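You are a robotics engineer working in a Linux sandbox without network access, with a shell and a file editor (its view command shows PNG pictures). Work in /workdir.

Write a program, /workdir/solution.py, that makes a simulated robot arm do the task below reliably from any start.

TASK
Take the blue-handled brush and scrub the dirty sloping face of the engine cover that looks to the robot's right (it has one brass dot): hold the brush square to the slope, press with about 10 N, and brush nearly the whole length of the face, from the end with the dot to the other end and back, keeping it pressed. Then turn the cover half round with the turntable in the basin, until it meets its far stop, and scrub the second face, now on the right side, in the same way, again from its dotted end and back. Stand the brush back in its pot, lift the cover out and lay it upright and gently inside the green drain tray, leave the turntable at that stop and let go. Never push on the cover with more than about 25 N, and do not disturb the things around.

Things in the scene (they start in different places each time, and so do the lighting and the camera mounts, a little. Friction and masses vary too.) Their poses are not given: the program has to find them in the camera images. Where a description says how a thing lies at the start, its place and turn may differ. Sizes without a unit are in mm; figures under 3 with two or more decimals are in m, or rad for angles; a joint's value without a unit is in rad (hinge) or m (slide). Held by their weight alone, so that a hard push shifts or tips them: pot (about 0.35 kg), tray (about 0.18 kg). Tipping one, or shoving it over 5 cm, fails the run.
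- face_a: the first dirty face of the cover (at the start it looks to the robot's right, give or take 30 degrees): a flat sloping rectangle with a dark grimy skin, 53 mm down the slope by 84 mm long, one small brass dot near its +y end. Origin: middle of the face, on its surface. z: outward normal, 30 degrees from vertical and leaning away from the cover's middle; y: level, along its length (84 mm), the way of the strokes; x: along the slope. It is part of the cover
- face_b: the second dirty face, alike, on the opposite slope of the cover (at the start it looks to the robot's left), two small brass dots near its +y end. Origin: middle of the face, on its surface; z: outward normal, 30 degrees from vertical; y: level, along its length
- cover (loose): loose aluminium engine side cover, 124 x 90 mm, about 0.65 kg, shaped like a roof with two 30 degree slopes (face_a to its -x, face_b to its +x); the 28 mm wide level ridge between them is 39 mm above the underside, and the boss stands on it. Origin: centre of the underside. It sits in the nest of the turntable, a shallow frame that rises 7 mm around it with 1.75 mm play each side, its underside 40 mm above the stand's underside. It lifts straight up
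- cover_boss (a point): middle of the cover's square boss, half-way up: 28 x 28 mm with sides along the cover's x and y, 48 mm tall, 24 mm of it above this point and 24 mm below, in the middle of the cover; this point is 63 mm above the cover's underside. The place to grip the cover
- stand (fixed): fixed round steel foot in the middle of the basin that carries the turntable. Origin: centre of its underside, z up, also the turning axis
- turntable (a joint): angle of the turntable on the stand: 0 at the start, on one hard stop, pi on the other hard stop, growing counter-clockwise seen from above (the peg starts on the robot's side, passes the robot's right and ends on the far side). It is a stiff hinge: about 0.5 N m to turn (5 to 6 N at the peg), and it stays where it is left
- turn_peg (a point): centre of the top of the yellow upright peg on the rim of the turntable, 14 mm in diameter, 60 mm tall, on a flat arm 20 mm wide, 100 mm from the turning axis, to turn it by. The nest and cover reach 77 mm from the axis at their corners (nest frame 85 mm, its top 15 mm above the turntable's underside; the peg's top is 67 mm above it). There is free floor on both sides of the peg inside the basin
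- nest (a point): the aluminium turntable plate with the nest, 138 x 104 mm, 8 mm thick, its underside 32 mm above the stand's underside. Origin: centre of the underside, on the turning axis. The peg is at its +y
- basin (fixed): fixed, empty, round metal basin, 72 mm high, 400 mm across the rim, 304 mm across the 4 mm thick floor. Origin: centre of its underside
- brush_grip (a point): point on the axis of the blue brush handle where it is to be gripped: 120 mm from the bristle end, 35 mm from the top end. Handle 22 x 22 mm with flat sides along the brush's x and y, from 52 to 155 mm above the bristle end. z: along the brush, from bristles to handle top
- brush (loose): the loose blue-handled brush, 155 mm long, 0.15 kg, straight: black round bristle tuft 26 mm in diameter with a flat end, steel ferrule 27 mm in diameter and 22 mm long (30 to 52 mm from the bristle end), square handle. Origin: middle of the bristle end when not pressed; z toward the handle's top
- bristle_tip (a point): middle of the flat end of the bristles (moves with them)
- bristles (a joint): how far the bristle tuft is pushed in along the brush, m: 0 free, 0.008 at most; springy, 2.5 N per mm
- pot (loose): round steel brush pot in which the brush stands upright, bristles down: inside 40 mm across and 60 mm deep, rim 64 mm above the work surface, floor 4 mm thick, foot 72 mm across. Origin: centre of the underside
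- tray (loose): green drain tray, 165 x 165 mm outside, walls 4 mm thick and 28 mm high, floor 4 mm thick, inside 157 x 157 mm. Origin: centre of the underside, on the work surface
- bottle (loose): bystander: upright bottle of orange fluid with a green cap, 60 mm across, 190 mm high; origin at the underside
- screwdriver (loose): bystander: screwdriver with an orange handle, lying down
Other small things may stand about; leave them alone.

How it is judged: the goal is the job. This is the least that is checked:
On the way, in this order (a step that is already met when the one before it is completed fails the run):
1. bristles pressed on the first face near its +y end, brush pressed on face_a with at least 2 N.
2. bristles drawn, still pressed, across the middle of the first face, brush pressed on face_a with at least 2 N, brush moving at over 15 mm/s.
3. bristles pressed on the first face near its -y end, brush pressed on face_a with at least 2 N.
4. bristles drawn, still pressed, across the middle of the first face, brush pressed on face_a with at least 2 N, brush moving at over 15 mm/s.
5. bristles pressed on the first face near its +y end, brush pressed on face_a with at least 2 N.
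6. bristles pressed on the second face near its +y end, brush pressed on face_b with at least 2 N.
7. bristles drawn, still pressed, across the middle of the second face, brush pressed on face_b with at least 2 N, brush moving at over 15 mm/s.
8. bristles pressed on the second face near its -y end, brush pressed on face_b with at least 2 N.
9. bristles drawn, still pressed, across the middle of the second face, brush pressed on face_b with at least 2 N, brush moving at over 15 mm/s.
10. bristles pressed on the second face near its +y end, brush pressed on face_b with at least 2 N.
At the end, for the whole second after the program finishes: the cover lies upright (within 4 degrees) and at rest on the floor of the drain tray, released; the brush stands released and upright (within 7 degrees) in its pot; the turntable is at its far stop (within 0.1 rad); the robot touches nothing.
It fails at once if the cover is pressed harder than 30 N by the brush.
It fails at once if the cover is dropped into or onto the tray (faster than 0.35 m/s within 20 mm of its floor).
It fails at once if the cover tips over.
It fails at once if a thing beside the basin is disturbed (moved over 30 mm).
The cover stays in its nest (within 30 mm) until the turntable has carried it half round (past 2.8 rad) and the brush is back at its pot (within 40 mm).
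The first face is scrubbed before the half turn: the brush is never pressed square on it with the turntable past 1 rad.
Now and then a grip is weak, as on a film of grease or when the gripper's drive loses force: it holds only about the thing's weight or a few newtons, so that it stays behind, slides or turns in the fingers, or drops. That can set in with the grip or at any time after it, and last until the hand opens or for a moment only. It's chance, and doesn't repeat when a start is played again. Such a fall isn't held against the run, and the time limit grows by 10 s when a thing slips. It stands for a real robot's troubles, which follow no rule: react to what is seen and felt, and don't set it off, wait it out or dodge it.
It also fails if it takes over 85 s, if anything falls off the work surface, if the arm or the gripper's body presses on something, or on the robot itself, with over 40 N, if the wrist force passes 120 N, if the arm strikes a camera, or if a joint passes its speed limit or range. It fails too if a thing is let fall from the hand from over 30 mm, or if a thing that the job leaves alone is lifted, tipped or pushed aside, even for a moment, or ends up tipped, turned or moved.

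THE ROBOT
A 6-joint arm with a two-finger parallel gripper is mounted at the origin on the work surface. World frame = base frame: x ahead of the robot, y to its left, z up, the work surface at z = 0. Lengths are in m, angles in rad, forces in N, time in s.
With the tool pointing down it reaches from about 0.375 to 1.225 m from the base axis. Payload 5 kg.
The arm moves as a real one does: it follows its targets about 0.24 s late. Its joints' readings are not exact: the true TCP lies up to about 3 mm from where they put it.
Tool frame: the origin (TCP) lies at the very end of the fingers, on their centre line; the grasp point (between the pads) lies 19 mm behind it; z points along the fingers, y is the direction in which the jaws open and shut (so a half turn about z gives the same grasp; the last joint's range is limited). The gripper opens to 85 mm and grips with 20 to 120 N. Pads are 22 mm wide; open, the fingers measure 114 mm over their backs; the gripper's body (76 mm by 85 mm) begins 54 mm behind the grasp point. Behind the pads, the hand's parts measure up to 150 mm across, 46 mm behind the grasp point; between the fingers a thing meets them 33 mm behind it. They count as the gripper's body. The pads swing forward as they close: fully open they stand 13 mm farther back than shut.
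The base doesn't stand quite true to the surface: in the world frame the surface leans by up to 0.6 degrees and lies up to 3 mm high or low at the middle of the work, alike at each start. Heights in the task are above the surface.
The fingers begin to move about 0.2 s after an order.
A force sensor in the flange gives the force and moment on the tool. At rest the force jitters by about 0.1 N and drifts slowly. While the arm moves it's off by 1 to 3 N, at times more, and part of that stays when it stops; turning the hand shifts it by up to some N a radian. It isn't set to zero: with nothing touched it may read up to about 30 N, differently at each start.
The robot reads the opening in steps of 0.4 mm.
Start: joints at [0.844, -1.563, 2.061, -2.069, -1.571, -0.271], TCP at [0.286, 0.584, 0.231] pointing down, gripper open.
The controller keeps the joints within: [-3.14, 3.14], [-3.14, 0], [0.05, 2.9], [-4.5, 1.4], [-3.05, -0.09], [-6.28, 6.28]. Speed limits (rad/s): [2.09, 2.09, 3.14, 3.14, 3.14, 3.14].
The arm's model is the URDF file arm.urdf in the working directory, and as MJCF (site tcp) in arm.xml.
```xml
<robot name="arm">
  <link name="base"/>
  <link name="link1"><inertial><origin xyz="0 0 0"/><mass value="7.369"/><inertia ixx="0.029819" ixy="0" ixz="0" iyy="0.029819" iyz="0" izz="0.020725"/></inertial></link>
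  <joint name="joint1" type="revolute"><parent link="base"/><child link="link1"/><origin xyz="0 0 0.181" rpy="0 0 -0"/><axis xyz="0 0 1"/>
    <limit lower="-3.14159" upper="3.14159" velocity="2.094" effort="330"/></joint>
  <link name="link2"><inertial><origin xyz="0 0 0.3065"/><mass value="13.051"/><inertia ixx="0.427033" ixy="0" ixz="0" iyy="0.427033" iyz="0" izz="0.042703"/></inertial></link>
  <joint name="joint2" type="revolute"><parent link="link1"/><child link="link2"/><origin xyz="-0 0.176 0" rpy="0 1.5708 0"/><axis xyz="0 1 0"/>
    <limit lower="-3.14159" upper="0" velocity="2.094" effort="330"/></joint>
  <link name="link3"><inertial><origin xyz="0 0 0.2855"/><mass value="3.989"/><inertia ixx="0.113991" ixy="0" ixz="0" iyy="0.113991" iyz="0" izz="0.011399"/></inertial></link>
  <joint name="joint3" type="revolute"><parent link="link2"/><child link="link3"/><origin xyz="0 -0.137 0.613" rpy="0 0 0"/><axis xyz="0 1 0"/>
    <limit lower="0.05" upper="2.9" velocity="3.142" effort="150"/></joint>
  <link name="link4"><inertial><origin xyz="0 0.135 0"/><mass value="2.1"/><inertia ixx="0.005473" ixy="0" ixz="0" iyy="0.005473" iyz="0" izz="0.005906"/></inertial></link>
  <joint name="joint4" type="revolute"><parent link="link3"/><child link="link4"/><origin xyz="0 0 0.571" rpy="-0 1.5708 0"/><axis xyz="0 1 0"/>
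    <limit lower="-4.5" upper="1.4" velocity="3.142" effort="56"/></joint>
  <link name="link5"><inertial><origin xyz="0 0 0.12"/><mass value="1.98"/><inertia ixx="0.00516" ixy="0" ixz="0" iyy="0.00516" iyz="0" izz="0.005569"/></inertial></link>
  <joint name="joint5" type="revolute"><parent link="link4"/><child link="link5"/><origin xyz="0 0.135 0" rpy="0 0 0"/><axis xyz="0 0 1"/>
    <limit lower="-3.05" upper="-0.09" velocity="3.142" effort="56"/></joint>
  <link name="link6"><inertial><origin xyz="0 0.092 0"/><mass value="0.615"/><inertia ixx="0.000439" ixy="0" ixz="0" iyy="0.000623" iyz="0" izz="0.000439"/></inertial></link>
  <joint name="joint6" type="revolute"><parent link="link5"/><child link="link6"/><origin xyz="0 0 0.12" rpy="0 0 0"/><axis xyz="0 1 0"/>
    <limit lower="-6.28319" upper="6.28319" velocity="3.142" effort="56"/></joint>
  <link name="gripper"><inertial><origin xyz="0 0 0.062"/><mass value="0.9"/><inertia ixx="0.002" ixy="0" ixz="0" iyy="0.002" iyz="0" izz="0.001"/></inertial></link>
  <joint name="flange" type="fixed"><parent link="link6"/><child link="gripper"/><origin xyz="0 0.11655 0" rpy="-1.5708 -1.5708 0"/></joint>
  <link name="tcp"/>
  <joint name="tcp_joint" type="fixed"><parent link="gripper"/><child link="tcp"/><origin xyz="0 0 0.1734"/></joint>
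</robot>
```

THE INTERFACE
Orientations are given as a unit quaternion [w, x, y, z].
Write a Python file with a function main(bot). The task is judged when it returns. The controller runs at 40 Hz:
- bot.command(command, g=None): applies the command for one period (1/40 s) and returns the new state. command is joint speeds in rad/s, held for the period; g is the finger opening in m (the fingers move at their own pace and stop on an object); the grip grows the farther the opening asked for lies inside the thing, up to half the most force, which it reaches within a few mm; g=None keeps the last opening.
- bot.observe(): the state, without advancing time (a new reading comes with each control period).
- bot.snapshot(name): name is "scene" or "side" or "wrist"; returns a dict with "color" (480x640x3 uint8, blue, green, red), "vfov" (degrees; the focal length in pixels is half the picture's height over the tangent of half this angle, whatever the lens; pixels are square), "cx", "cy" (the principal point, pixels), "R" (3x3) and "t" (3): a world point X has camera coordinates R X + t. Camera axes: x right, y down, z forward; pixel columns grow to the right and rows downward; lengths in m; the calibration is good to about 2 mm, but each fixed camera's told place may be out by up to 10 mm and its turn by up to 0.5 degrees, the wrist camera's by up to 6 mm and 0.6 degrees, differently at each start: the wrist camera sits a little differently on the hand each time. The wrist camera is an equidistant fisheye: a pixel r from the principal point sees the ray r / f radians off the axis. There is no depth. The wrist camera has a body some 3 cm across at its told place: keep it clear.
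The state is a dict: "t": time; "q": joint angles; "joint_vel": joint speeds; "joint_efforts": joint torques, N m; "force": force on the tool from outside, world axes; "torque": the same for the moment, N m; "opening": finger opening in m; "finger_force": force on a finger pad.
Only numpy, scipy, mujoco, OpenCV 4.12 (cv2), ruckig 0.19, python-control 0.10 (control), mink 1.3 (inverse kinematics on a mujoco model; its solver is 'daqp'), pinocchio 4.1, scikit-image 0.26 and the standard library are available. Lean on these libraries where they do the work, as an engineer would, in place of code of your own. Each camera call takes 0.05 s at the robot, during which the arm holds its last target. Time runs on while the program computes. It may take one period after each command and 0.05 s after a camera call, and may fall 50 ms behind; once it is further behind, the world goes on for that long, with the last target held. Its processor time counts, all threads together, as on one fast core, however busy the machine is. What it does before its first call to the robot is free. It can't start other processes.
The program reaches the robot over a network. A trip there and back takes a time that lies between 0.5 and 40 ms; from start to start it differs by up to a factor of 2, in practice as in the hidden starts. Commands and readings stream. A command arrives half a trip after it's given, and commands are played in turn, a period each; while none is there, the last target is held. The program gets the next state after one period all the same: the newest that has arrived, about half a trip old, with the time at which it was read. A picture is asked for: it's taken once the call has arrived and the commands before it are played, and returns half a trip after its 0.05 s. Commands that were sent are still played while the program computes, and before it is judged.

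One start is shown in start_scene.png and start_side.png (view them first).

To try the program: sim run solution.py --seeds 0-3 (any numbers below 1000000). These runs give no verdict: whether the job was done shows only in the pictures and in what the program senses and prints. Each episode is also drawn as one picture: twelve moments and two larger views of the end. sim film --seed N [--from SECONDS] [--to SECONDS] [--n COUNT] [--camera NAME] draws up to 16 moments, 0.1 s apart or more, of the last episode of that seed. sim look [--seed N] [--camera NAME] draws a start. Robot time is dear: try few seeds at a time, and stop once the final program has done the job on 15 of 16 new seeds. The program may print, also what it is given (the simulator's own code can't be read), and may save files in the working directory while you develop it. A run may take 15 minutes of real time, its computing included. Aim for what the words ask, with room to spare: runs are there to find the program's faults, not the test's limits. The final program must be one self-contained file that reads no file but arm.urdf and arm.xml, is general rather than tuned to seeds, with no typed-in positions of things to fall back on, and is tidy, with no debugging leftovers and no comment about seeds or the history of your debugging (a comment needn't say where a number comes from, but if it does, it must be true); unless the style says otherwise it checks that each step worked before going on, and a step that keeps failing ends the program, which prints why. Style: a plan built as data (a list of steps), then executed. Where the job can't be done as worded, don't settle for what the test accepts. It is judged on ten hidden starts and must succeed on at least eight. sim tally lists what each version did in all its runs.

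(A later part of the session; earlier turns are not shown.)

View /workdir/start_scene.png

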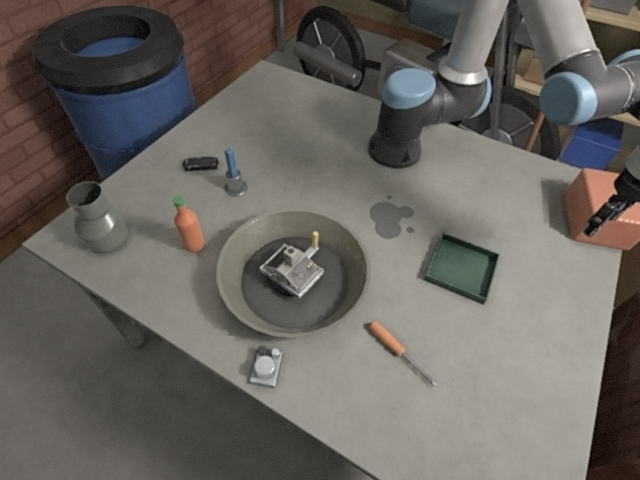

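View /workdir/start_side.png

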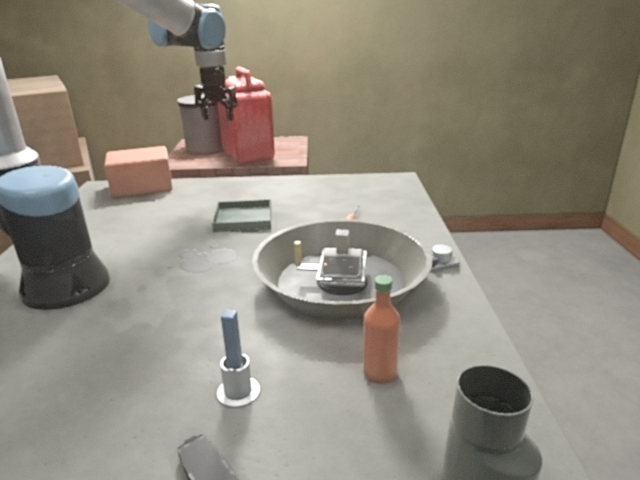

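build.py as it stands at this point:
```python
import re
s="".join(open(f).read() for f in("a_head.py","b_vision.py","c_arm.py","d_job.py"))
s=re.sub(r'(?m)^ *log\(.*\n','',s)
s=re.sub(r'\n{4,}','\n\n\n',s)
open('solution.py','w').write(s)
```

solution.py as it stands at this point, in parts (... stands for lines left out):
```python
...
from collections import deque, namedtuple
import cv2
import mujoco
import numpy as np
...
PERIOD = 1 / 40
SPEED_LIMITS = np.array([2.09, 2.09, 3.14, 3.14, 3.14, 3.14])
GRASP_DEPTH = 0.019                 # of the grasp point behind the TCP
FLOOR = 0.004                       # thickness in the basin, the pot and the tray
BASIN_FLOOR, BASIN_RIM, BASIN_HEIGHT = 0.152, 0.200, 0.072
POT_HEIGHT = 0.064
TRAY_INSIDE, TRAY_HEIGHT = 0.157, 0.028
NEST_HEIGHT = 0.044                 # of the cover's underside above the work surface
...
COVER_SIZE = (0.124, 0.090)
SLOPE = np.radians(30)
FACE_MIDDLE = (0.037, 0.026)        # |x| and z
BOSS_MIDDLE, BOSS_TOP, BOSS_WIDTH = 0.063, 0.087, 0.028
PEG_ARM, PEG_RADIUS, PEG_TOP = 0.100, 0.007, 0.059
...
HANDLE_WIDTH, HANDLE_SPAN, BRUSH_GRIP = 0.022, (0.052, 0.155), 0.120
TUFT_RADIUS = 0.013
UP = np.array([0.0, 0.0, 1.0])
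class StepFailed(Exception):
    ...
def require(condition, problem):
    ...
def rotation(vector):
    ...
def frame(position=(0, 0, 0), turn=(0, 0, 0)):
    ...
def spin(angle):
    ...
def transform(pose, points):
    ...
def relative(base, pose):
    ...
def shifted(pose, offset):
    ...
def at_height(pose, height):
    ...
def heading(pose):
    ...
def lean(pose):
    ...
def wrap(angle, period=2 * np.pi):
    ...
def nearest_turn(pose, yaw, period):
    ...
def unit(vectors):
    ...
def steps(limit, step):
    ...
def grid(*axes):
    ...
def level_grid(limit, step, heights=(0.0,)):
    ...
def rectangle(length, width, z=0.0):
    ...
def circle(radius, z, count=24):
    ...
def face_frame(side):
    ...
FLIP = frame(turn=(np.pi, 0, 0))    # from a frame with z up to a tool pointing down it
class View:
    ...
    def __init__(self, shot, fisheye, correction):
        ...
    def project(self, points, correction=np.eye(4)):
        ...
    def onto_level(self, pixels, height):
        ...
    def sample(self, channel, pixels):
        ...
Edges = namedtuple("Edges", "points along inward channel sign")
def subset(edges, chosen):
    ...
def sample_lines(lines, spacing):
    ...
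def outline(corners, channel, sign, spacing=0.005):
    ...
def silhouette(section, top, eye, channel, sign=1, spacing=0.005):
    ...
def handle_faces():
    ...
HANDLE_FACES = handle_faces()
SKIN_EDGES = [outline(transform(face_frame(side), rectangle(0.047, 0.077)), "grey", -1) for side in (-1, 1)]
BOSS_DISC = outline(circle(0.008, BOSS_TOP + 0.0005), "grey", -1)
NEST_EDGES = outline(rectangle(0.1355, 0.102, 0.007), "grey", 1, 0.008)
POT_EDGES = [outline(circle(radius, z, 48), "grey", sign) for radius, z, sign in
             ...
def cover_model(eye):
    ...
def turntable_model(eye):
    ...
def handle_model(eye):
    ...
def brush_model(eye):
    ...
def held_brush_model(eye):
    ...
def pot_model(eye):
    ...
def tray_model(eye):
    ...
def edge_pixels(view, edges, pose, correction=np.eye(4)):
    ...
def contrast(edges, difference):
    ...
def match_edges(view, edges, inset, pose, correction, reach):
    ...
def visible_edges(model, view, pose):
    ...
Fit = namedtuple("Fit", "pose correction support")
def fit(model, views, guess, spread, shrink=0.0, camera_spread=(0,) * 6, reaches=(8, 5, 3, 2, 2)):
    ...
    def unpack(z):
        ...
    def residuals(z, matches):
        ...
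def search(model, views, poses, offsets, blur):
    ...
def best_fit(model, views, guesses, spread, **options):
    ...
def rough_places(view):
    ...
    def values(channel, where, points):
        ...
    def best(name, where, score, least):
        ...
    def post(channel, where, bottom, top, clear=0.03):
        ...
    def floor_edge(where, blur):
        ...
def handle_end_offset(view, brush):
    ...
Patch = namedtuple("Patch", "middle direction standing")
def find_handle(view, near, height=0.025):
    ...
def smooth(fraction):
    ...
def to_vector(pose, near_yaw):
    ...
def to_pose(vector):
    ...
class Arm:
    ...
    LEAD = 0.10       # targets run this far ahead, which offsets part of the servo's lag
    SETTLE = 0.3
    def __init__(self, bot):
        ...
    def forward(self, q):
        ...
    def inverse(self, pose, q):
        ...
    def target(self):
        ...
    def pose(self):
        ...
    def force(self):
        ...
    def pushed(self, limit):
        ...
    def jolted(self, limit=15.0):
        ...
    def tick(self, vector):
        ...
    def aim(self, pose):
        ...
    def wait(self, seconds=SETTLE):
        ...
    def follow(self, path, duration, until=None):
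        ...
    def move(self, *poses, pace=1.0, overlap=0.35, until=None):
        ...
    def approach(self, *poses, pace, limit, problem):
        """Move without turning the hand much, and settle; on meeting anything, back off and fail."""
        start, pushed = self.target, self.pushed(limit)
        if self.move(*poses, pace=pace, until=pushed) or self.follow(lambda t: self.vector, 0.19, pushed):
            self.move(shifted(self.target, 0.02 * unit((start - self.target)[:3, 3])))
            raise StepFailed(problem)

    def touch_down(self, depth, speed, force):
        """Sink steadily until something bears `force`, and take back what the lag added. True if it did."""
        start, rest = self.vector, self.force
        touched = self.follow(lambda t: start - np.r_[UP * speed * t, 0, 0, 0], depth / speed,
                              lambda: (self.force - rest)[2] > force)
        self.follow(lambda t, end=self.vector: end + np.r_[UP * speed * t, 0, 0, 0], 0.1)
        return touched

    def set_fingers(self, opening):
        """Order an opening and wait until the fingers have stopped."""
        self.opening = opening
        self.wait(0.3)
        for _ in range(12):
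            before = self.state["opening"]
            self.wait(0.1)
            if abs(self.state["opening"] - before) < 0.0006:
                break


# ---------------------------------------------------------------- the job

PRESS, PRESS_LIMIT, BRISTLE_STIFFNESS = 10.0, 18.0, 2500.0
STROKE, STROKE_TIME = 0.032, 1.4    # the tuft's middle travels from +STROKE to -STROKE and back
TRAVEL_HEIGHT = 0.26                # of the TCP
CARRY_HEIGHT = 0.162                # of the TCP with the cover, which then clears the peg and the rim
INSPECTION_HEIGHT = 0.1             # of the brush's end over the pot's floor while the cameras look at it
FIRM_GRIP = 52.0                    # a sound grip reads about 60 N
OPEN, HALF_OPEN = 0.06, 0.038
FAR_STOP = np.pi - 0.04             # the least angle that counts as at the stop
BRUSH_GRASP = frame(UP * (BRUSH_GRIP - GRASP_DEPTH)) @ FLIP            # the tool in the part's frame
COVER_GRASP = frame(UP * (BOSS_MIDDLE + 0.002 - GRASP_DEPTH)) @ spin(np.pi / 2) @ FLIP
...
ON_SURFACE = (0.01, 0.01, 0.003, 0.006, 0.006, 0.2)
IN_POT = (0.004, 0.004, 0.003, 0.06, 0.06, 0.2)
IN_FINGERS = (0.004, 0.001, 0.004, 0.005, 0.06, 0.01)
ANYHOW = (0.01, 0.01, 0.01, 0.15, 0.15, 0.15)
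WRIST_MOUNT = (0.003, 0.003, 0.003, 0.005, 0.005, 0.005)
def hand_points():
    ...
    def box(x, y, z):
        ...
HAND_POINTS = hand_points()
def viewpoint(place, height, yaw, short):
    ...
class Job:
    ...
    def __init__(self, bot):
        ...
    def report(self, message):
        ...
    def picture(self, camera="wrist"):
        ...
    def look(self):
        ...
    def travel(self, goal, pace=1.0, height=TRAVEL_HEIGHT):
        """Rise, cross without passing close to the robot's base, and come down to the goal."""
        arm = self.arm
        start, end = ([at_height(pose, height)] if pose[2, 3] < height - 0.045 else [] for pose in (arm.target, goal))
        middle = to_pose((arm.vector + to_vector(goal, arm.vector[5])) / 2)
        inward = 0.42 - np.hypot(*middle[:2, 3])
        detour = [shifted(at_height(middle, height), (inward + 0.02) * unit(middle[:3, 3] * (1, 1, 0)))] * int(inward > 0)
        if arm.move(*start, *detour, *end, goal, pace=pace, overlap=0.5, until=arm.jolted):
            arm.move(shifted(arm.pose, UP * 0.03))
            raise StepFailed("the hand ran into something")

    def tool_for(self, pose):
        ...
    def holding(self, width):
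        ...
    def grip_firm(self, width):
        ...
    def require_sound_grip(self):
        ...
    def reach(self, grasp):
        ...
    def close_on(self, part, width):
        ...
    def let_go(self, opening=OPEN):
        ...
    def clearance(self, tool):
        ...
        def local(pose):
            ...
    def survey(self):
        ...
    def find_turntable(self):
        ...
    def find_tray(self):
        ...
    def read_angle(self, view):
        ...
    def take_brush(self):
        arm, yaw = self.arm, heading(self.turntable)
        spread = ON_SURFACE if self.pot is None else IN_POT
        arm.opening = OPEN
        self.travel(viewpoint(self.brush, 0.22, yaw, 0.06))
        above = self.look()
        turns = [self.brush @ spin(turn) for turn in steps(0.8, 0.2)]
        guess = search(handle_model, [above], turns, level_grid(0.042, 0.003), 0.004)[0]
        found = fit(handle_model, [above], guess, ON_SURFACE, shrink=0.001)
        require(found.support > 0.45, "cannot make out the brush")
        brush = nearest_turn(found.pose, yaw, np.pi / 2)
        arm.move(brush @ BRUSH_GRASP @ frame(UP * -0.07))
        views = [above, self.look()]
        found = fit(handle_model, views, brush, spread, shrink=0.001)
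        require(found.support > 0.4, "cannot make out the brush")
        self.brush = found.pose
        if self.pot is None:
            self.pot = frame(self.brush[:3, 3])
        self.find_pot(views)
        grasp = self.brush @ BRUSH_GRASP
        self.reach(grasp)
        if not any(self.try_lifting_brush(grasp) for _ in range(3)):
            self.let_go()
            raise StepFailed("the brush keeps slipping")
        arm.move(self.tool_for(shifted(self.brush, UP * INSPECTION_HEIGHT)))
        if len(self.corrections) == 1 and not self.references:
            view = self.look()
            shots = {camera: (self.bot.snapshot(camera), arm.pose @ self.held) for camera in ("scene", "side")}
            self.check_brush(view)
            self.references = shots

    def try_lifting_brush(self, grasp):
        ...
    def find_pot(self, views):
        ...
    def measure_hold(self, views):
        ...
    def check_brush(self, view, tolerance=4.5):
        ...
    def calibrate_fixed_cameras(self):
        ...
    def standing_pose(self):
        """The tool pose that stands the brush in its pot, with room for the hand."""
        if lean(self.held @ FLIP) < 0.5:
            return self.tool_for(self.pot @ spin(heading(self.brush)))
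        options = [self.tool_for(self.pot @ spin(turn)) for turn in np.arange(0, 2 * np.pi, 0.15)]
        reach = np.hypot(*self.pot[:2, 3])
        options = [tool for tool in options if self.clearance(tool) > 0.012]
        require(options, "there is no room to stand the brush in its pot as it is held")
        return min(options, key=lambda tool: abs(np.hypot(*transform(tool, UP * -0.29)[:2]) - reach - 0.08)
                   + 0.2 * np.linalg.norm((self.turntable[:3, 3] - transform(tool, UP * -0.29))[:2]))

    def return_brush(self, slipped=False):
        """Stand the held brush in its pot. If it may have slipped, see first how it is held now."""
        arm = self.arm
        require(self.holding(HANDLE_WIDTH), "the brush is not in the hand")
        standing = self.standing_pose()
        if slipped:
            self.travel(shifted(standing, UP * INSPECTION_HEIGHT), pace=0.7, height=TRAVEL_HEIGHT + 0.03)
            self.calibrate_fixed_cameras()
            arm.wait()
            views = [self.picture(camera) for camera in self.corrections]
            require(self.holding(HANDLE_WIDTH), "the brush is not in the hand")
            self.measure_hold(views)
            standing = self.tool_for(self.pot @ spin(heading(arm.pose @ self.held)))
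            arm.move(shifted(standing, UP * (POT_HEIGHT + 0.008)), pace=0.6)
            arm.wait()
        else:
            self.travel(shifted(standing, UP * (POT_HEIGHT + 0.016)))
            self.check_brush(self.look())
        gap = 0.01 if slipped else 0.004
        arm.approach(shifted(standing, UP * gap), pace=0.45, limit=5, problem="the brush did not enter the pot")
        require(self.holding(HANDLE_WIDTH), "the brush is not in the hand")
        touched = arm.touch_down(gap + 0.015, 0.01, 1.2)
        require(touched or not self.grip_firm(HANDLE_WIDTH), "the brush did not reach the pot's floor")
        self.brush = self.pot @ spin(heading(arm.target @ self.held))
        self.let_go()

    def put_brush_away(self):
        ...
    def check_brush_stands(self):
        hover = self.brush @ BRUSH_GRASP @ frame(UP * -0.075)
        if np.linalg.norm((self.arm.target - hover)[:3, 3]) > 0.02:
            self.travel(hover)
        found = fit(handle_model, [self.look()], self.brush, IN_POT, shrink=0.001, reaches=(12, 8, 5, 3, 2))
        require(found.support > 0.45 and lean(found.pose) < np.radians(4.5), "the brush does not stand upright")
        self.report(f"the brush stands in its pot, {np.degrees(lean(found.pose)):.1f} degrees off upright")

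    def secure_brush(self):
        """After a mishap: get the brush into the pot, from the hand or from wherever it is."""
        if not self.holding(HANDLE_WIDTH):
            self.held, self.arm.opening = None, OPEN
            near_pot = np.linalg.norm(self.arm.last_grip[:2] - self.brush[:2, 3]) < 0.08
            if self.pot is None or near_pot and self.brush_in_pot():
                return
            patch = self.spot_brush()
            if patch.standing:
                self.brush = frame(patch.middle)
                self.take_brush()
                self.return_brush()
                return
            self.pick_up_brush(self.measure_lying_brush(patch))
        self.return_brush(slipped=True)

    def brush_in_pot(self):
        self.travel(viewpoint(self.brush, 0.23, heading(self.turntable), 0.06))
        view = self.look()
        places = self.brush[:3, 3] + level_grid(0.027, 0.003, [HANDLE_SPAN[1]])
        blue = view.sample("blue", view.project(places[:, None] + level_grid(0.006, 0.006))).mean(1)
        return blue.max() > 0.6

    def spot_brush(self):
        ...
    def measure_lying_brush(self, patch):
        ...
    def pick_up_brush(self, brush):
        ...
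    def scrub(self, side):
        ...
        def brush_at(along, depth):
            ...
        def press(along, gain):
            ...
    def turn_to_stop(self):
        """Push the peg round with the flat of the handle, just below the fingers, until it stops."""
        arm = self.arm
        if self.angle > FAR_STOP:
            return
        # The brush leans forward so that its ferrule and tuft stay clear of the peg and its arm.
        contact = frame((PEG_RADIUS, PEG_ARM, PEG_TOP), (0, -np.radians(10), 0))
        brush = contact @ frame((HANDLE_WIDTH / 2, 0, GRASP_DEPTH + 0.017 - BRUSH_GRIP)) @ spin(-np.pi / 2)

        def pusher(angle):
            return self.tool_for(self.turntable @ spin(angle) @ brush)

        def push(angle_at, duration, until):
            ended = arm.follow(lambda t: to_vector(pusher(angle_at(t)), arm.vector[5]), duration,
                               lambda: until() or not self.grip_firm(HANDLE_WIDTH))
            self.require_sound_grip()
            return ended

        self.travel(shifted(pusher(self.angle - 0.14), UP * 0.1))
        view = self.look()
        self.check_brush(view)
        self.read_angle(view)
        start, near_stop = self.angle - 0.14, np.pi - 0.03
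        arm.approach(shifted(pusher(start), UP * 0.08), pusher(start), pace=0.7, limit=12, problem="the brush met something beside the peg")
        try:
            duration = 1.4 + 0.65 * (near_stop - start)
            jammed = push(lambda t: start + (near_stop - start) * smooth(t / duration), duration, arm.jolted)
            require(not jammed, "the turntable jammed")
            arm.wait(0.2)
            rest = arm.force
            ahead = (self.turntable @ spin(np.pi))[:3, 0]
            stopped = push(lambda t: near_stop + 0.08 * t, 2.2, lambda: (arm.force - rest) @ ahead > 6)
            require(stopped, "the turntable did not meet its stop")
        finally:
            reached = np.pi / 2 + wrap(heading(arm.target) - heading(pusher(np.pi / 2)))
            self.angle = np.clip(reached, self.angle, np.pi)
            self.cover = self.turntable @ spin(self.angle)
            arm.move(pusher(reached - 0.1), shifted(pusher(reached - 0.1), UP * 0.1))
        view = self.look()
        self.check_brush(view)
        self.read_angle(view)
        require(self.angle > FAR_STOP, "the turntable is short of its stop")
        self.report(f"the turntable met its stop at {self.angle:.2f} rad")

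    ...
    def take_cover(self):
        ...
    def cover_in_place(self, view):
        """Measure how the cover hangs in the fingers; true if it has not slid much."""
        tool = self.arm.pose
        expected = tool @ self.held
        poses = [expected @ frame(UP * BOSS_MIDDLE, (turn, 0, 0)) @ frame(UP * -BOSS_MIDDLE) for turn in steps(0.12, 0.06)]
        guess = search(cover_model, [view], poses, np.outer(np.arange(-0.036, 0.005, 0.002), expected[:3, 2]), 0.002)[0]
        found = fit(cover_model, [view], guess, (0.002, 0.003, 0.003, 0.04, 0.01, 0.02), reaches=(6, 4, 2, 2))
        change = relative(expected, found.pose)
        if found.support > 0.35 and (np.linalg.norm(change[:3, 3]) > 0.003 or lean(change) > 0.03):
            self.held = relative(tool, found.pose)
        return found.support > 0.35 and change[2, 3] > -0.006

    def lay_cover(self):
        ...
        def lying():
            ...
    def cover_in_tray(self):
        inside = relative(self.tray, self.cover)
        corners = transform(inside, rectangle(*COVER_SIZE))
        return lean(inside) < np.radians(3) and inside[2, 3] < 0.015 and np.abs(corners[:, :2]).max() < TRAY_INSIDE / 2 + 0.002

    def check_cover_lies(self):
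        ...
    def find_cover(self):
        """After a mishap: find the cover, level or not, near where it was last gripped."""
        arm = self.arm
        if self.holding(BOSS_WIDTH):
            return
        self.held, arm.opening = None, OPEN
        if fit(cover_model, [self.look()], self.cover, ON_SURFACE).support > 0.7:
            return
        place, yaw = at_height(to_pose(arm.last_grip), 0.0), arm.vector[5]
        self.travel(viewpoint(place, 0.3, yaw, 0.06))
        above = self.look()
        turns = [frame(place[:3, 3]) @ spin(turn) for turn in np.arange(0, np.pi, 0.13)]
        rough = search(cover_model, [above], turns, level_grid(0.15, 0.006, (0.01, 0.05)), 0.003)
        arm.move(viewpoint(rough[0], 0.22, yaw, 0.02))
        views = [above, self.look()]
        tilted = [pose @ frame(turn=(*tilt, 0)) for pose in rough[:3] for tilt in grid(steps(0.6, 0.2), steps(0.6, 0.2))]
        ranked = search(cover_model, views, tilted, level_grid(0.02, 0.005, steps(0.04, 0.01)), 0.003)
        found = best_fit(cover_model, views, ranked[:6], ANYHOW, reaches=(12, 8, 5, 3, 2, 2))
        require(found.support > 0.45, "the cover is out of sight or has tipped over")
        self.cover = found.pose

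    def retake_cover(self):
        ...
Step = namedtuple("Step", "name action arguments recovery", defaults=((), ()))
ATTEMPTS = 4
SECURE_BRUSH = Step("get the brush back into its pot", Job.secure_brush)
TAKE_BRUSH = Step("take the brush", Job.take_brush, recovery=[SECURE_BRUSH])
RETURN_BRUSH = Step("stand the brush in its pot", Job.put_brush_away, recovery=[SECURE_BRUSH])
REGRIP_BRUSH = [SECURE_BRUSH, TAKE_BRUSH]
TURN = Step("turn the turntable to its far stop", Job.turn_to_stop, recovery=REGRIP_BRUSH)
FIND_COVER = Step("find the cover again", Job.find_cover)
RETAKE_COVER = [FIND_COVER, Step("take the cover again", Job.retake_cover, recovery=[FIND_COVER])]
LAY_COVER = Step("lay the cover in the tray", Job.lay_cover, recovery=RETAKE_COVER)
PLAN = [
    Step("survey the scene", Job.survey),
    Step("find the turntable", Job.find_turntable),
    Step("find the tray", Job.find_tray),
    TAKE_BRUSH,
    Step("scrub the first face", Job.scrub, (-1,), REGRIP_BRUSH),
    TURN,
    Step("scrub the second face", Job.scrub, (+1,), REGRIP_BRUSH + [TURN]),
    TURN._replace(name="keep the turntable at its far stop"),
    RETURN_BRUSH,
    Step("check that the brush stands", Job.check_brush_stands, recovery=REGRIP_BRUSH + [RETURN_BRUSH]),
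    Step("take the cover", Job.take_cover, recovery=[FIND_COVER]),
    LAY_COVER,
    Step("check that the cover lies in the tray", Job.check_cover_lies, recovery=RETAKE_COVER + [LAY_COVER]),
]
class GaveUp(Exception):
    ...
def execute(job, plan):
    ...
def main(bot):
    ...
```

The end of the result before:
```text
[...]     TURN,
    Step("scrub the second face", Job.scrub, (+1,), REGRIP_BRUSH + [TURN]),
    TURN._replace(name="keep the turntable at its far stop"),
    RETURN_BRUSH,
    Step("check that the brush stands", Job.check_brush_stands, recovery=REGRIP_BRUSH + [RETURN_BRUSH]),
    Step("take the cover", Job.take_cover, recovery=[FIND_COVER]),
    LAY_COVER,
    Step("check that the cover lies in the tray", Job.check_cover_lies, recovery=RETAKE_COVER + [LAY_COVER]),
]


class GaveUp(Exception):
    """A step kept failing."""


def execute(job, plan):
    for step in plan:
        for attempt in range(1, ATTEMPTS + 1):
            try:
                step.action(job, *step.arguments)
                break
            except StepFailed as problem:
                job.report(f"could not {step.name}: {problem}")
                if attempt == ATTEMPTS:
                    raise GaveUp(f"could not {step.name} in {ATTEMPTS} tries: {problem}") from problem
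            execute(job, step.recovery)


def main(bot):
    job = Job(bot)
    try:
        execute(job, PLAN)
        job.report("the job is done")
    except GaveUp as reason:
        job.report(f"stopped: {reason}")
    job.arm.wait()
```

```bash
cd /workdir; python3 - <<'E'
def R(a,b,n=1):
    global s
    assert s.count(a)>=1,a
    s=s.replace(a,b)
def S(a,b,new):
    global s
    i=s.index(a);j=s.index(b,i);s=s[:i]+new+s[j:]
s=open('c_arm.py').read()
S('''    def touch_down''','''    def set_fingers''','''    def touch_down(self, depth, speed, force):
        """Sink steadily by up to `depth` until something bears `force`. True if it did."""
        rest, lowest = self.force, self.vector[2] - depth

        def slide(rate, duration, until=None):
            start = self.vector
            self.follow(lambda t: start + np.r_[UP * rate * t, 0, 0, 0], duration, until)

        def borne():
            return (self.force - rest)[2] > force

        while self.vector[2] > lowest:
            slide(-speed, (self.vector[2] - lowest) / speed, borne)
            self.wait(0.1)
            if borne():                     # still, so it was no spike
                slide(speed, 0.1)           # take back most of what the lag added
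                return True
        return False

''')
open('c_arm.py','w').write(s)
s=open('d_job.py').read()
R('''        detour = [shifted(at_height(middle, height), (inward + 0.02) * unit(middle[:3, 3] * (1, 1, 0)))] * int(inward > 0)
''','''        outward = unit(middle[:3, 3] * (1, 1, 0))
        detour = [shifted(at_height(middle, height), (inward + 0.02) * outward)] if inward > 0 else []
''')
R('''limit=12, problem="the brush met something beside''','''limit=12,
                     problem="the brush met something beside''')
R('''        poses = [expected @ frame(UP * BOSS_MIDDLE, (turn, 0, 0)) @ frame(UP * -BOSS_MIDDLE) for turn in steps(0.12, 0.06)]
        guess = search(cover_model, [view], poses, np.outer(np.arange(-0.036, 0.005, 0.002), expected[:3, 2]), 0.002)[0]
''','''        swings = [expected @ frame(UP * BOSS_MIDDLE, (turn, 0, 0)) @ frame(UP * -BOSS_MIDDLE)
                  for turn in steps(0.12, 0.06)]
        slides = np.outer(np.arange(-0.036, 0.005, 0.002), expected[:3, 2])
        guess = search(cover_model, [view], swings, slides, 0.002)[0]
''')
R('''        return lean(inside) < np.radians(3) and inside[2, 3] < 0.015 and np.abs(corners[:, :2]).max() < TRAY_INSIDE / 2 + 0.002''','''        return (lean(inside) < np.radians(3) and inside[2, 3] < 0.015
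                and np.abs(corners[:, :2]).max() < TRAY_INSIDE / 2 + 0.002)''')
R('''        tilted = [pose @ frame(turn=(*tilt, 0)) for pose in rough[:3] for tilt in grid(steps(0.6, 0.2), steps(0.6, 0.2))]''','''        tilted = [pose @ frame(turn=tilt) for pose in rough[:3] for tilt in level_grid(0.6, 0.2)]''')
S('''            near_pot = np''','''            patch = self.spot''','''            if self.pot is None:            # it has not been touched yet
                return
            if np.linalg.norm(self.arm.last_grip[:2] - self.pot[:2, 3]) < 0.08 and self.brush_in_pot():
                self.brush = self.pot @ spin(heading(self.brush))
                return
''')
R("self.travel(viewpoint(self.brush, 0.23, heading","self.travel(viewpoint(self.pot, 0.23, heading");R("places = self.brush[:3, 3] + level_grid(0.027","places = self.pot[:3, 3] + level_grid(0.027")
R('''"the brush does not stand upright")
''','''"the brush does not stand upright")
        require(np.linalg.norm((found.pose - self.pot)[:2, 3]) < 0.012, "the brush is not in its pot")
''')
R('''        reach = np.hypot(*self.pot[:2, 3])
''','')
S('''        return min(options, key=lambda tool: abs''','''    def return_brush''','''
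        def awkwardness(tool):
            """The wrist is best a little farther from the base than the pot is, on the basin's side."""
            wrist = transform(tool, UP * -0.29)[:2]
            return (abs(np.hypot(*wrist) - np.hypot(*self.pot[:2, 3]) - 0.08)
                    + 0.2 * np.linalg.norm(wrist - self.turntable[:2, 3]))

        return min(options, key=awkwardness)

''')
R('''        if len(self.corrections) == 1 and not self.references:
''','''        if len(self.corrections) == 1 and not self.references:      # in case of a slip later on
''')
open('d_job.py','w').write(s)
E
python3 build.py; awk 'length>120{print FNR": "length}' solution.py; grep -n -i -e 'log(' -e seed solution.py; sim run solution.py --seeds 200-207 | sed 's/peaks (.*limit)://' | grep -v printed
```

```text
155:            "grey": np.log(light),
seed 200: ran (54.27 s)
   {'wrist_N': 17.89, 'joint_speed': 0.75}
    19.5 s: scrubbed with 9.9 N (8.9 to 10.5 N)
    28.2 s: the turntable met its stop at 3.15 rad
    36.1 s: scrubbed with 9.6 N (7.0 to 10.9 N)
    41.0 s: the brush stands in its pot, 0.1 degrees off upright
    52.6 s: the cover lies in the tray, 0.7 degrees off level
    52.6 s: the job is done
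seed 201: ran (53.61 s)
   {'wrist_N': 18.13, 'joint_speed': 0.75}
    19.2 s: scrubbed with 9.9 N (8.5 to 11.3 N)
    28.1 s: the turntable met its stop at 3.16 rad
    36.0 s: scrubbed with 10.0 N (9.1 to 10.9 N)
    41.0 s: the brush stands in its pot, 0.6 degrees off upright
    51.9 s: the cover lies in the tray, 0.5 degrees off level
    51.9 s: the job is done
seed 202: ran (56.23 s)
   {'wrist_N': 15.76, 'joint_speed': 0.75}
    20.6 s: scrubbed with 9.9 N (9.0 to 10.8 N)
    29.3 s: the turntable met its stop at 3.15 rad
    37.7 s: scrubbed with 10.0 N (9.0 to 10.7 N)
    43.1 s: the brush stands in its pot, 1.0 degrees off upright
    54.5 s: the cover lies in the tray, 0.4 degrees off level
    54.5 s: the job is done
seed 203: ran (53.98 s)
   {'wrist_N': 17.61, 'joint_speed': 0.75}
    18.9 s: scrubbed with 9.9 N (8.9 to 10.9 N)
    27.7 s: the turntable met its stop at 3.15 rad
    35.6 s: scrubbed with 10.0 N (9.1 to 10.9 N)
    40.8 s: the brush stands in its pot, 0.6 degrees off upright
    52.3 s: the cover lies in the tray, 0.8 degrees off level
    52.3 s: the job is done
seed 204: ran (58.94 s)
   {'wrist_N': 17.62, 'joint_speed': 0.75}
    19.1 s: scrubbed with 9.7 N (8.9 to 10.6 N)
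    27.8 s: the turntable met its stop at 3.15 rad
    35.7 s: scrubbed with 9.5 N (6.8 to 11.4 N)
    40.8 s: the brush stands in its pot, 0.9 degrees off upright
    46.4 s: could not take the cover: the cover slipped in the fingers
    57.3 s: the cover lies in the tray, 0.6 degrees off level
    57.3 s: the job is done
seed 205: ran (55.08 s, 0.06 s of it while the program computed)
   {'wrist_N': 16.71, 'joint_speed': 0.75}
    20.1 s: scrubbed with 9.9 N (8.3 to 11.3 N)
    28.9 s: the turntable met its stop at 3.16 rad
    37.2 s: scrubbed with 10.1 N (9.2 to 11.0 N)
    42.3 s: the brush stands in its pot, 0.6 degrees off upright
    53.4 s: the cover lies in the tray, 1.1 degrees off level
    53.4 s: the job is done
seed 206: ran (54.08 s)
   {'wrist_N': 16.99, 'joint_speed': 0.75}
    19.3 s: scrubbed with 9.7 N (8.5 to 10.5 N)
    27.9 s: the turntable met its stop at 3.16 rad
    36.0 s: scrubbed with 9.5 N (6.9 to 11.0 N)
    41.1 s: the brush stands in its pot, 0.6 degrees off upright
    52.4 s: the cover lies in the tray, 0.6 degrees off level
    52.4 s: the job is done
seed 207: ran (57.19 s)
   {'wrist_N': 16.83, 'joint_speed': 0.75}
    20.2 s: scrubbed with 9.9 N (8.6 to 10.6 N)
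    29.2 s: the turntable met its stop at 3.16 rad
    37.7 s: scrubbed with 10.0 N (9.3 to 10.8 N)
    43.0 s: the brush stands in its pot, 0.2 degrees off upright
    55.5 s: the cover lies in the tray, 0.4 degrees off level
    55.5 s: the job is done
seed 200 drawn, picture: /workdir/pics/film_73_200.png
seed 201 drawn, picture: /workdir/pics/film_73_201.png
seed 202 drawn, picture: /workdir/pics/film_73_202.png
seed 203 drawn, picture: /workdir/pics/film_73_203.png
seed 204 drawn, picture: /workdir/pics/film_73_204.png
seed 205 drawn, picture: /workdir/pics/film_73_205.png
seed 206 drawn, picture: /workdir/pics/film_73_206.png
seed 207 drawn, picture: /workdir/pics/film_73_207.png
8 run
```

```bash
cd /workdir; sim film --seed 203 --from 14.5 --to 36 --n 16 --camera side; sim run solution.py --seeds 208-215 | sed 's/peaks (.*limit)://' | grep -v printed; sim tally | tail -5
```

```text
picture: /workdir/pics/part_3_203.png
seed 208: ran (56.78 s)
   {'wrist_N': 17.61, 'joint_speed': 0.75}
    20.3 s: scrubbed with 9.8 N (8.2 to 11.1 N)
    29.3 s: the turntable met its stop at 3.16 rad
    37.7 s: scrubbed with 10.0 N (9.4 to 10.8 N)
    43.0 s: the brush stands in its pot, 1.3 degrees off upright
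    55.1 s: the cover lies in the tray, 0.6 degrees off level
    55.1 s: the job is done
seed 209: ran (54.78 s)
   {'wrist_N': 16.81, 'joint_speed': 0.75}
    20.1 s: scrubbed with 9.9 N (8.7 to 10.5 N)
    28.8 s: the turntable met its stop at 3.15 rad
    36.9 s: scrubbed with 9.7 N (7.6 to 11.0 N)
    42.0 s: the brush stands in its pot, 0.5 degrees off upright
    53.1 s: the cover lies in the tray, 0.5 degrees off level
    53.1 s: the job is done
seed 210: ran (53.52 s)
   {'wrist_N': 17.14, 'joint_speed': 0.74}
    19.2 s: scrubbed with 9.9 N (9.1 to 10.8 N)
    28.0 s: the turntable met its stop at 3.15 rad
    36.1 s: scrubbed with 10.0 N (9.1 to 11.2 N)
    41.0 s: the brush stands in its pot, 0.1 degrees off upright
    51.8 s: the cover lies in the tray, 0.7 degrees off level
    51.8 s: the job is done
seed 211: ran (55.62 s)
   {'wrist_N': 17.93, 'joint_speed': 0.75}
    19.9 s: scrubbed with 9.6 N (8.4 to 11.1 N)
    28.8 s: the turntable met its stop at 3.16 rad
    37.0 s: scrubbed with 9.5 N (6.7 to 10.7 N)
    42.1 s: the brush stands in its pot, 1.5 degrees off upright
    53.9 s: the cover lies in the tray, 0.6 degrees off level
    53.9 s: the job is done
seed 212: ran (56.33 s)
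   {'wrist_N': 16.01, 'joint_speed': 0.75}
    20.2 s: scrubbed with 9.9 N (8.8 to 10.9 N)
    29.0 s: the turntable met its stop at 3.15 rad
    37.3 s: scrubbed with 10.0 N (9.1 to 10.8 N)
    42.6 s: the brush stands in its pot, 0.9 degrees off upright
    54.6 s: the cover lies in the tray, 0.1 degrees off level
    54.6 s: the job is done
seed 213: ran (56.11 s)
   {'wrist_N': 17.27, 'joint_speed': 0.75}
    20.2 s: scrubbed with 9.6 N (8.4 to 10.9 N)
    29.0 s: the turntable met its stop at 3.15 rad
    37.2 s: scrubbed with 9.6 N (7.3 to 11.0 N)
    42.7 s: the brush stands in its pot, 0.5 degrees off upright
    54.4 s: the cover lies in the tray, 0.4 degrees off level
    54.4 s: the job is done
seed 214: ran (56.14 s)
   {'wrist_N': 16.4, 'joint_speed': 0.75}
    19.8 s: scrubbed with 9.8 N (9.1 to 10.8 N)
    28.6 s: the turntable met its stop at 3.15 rad
    37.2 s: scrubbed with 10.0 N (9.3 to 10.7 N)
    42.6 s: the brush stands in its pot, 1.0 degrees off upright
    54.5 s: the cover lies in the tray, 0.8 degrees off level
    54.5 s: the job is done
seed 215: ran (56.83 s)
   {'wrist_N': 17.12, 'joint_speed': 0.75}
    20.3 s: scrubbed with 9.9 N (9.0 to 10.7 N)
    29.1 s: the turntable met its stop at 3.16 rad
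    37.3 s: scrubbed with 9.6 N (7.6 to 10.7 N)
    42.8 s: the brush stands in its pot, 0.2 degrees off upright
    55.1 s: the cover lies in the tray, 0.6 degrees off level
    55.1 s: the job is done
seed 208 drawn, picture: /workdir/pics/film_81_208.png
seed 209 drawn, picture: /workdir/pics/film_81_209.png
seed 210 drawn, picture: /workdir/pics/film_81_210.png
seed 211 drawn, picture: /workdir/pics/film_81_211.png
seed 212 drawn, picture: /workdir/pics/film_81_212.png
seed 213 drawn, picture: /workdir/pics/film_81_213.png
seed 214 drawn, picture: /workdir/pics/film_81_214.png
seed 215 drawn, picture: /workdir/pics/film_81_215.png
8 run
version 8, dev.py: 12 runs, on seeds 100-111; peak wrist force 19 N, highest fall 0 mm, largest shift of a thing to be left alone 0 mm
version 9, dev.py: 6 runs, on seeds 1-6; peak wrist force 18 N, highest fall 43 mm, largest shift of a thing to be left alone 0 mm
version 10, dev.py: 6 runs, on seeds 3,5-9; peak wrist force 83 N, highest fall 78 mm, largest shift of a thing to be left alone 0 mm
version 11, dev.py: 4 runs, on seeds 5,7,10,13; peak wrist force 18 N, highest fall 73 mm, largest shift of a thing to be left alone 0 mm
version 12, solution.py as it stands: 16 runs, on seeds 200-215; peak wrist force 18 N, highest fall 0 mm, largest shift of a thing to be left alone 0 mm
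```

View /workdir/pics/part_3_203.png

```bash
cd /workdir; python3 -c "
import cv2,numpy as np
ims=[cv2.imread(f'pics/film_{73 if s<208 else 81}_{s}.png')[675:,600:][130:] for s in range(200,216)]
ims=[cv2.resize(i,(500,267)) for i in ims]
cv2.imwrite('m.png',np.vstack([np.hstack(ims[i:i+4]) for i in range(0,16,4)]))"
```

View /workdir/m.png

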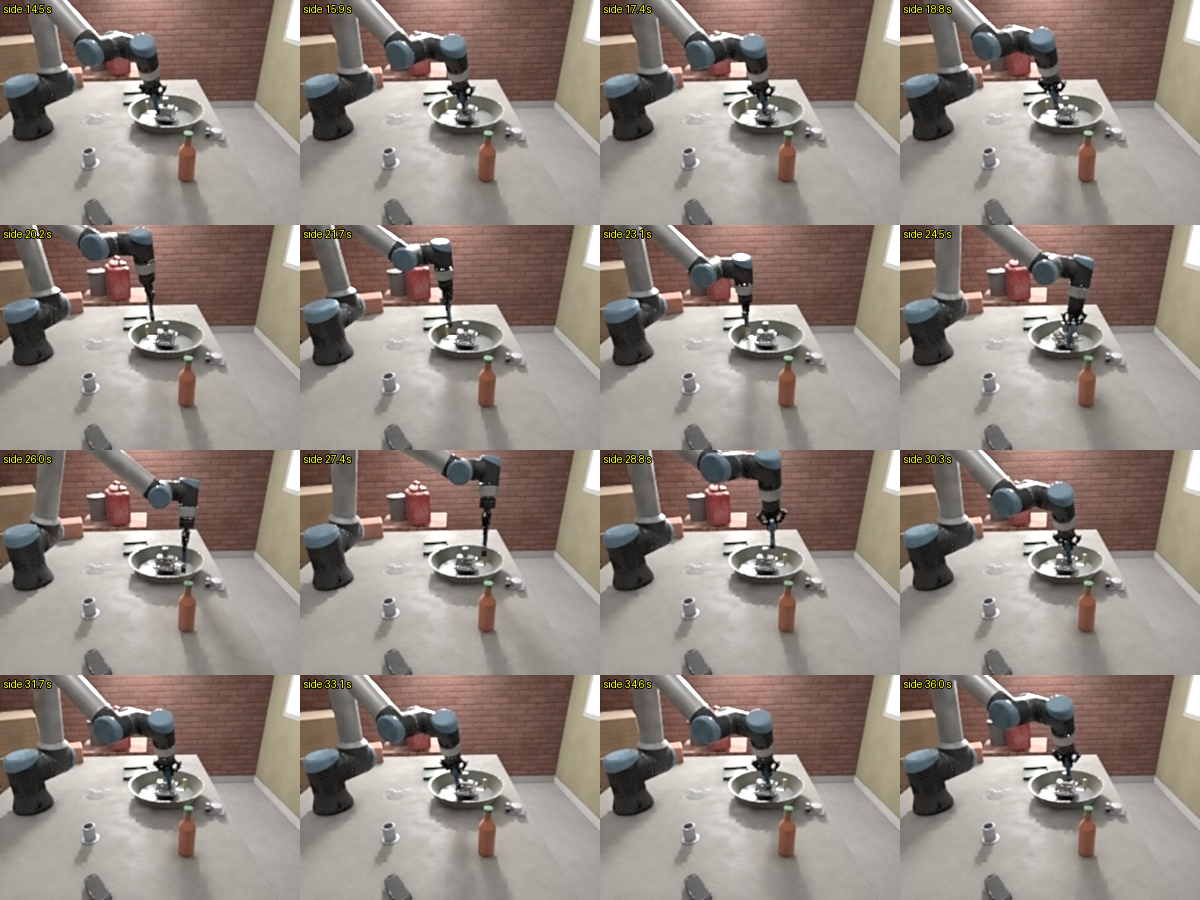

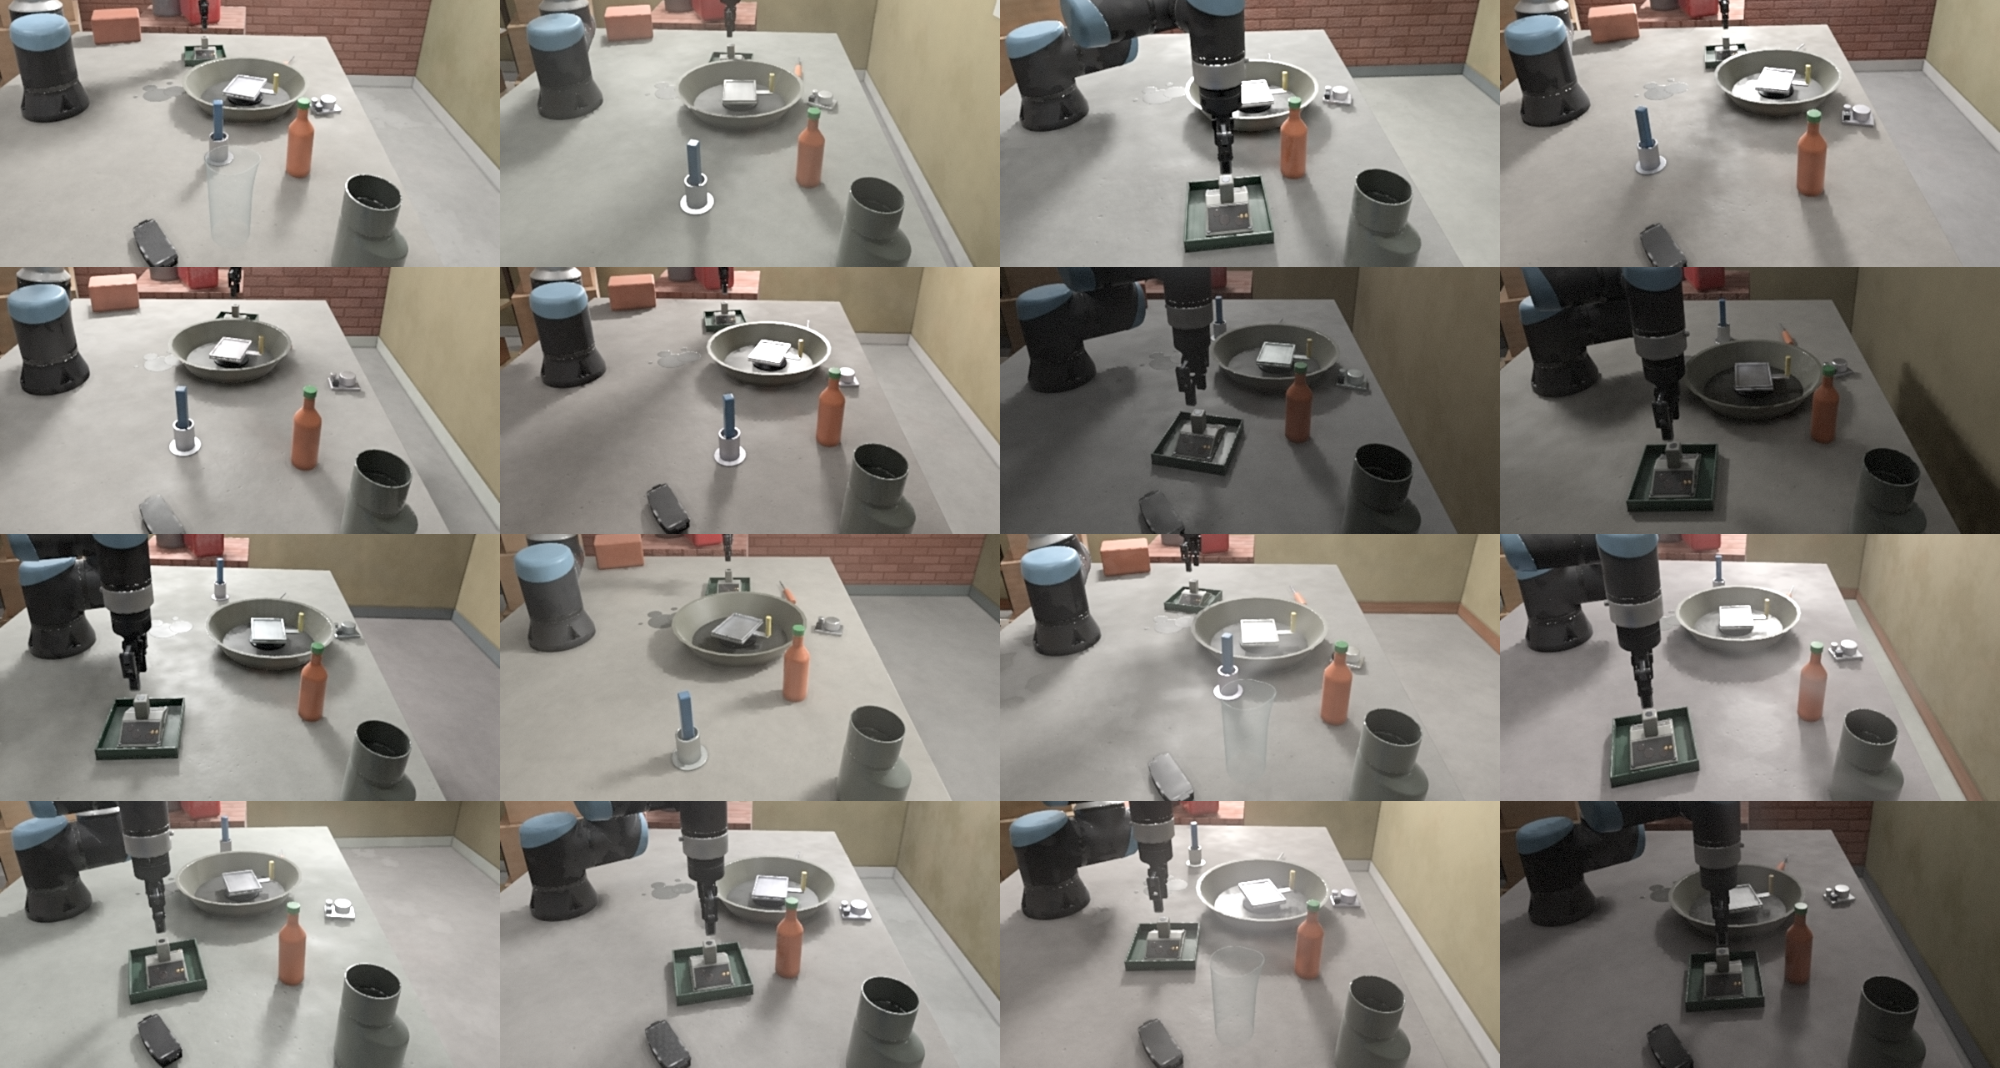

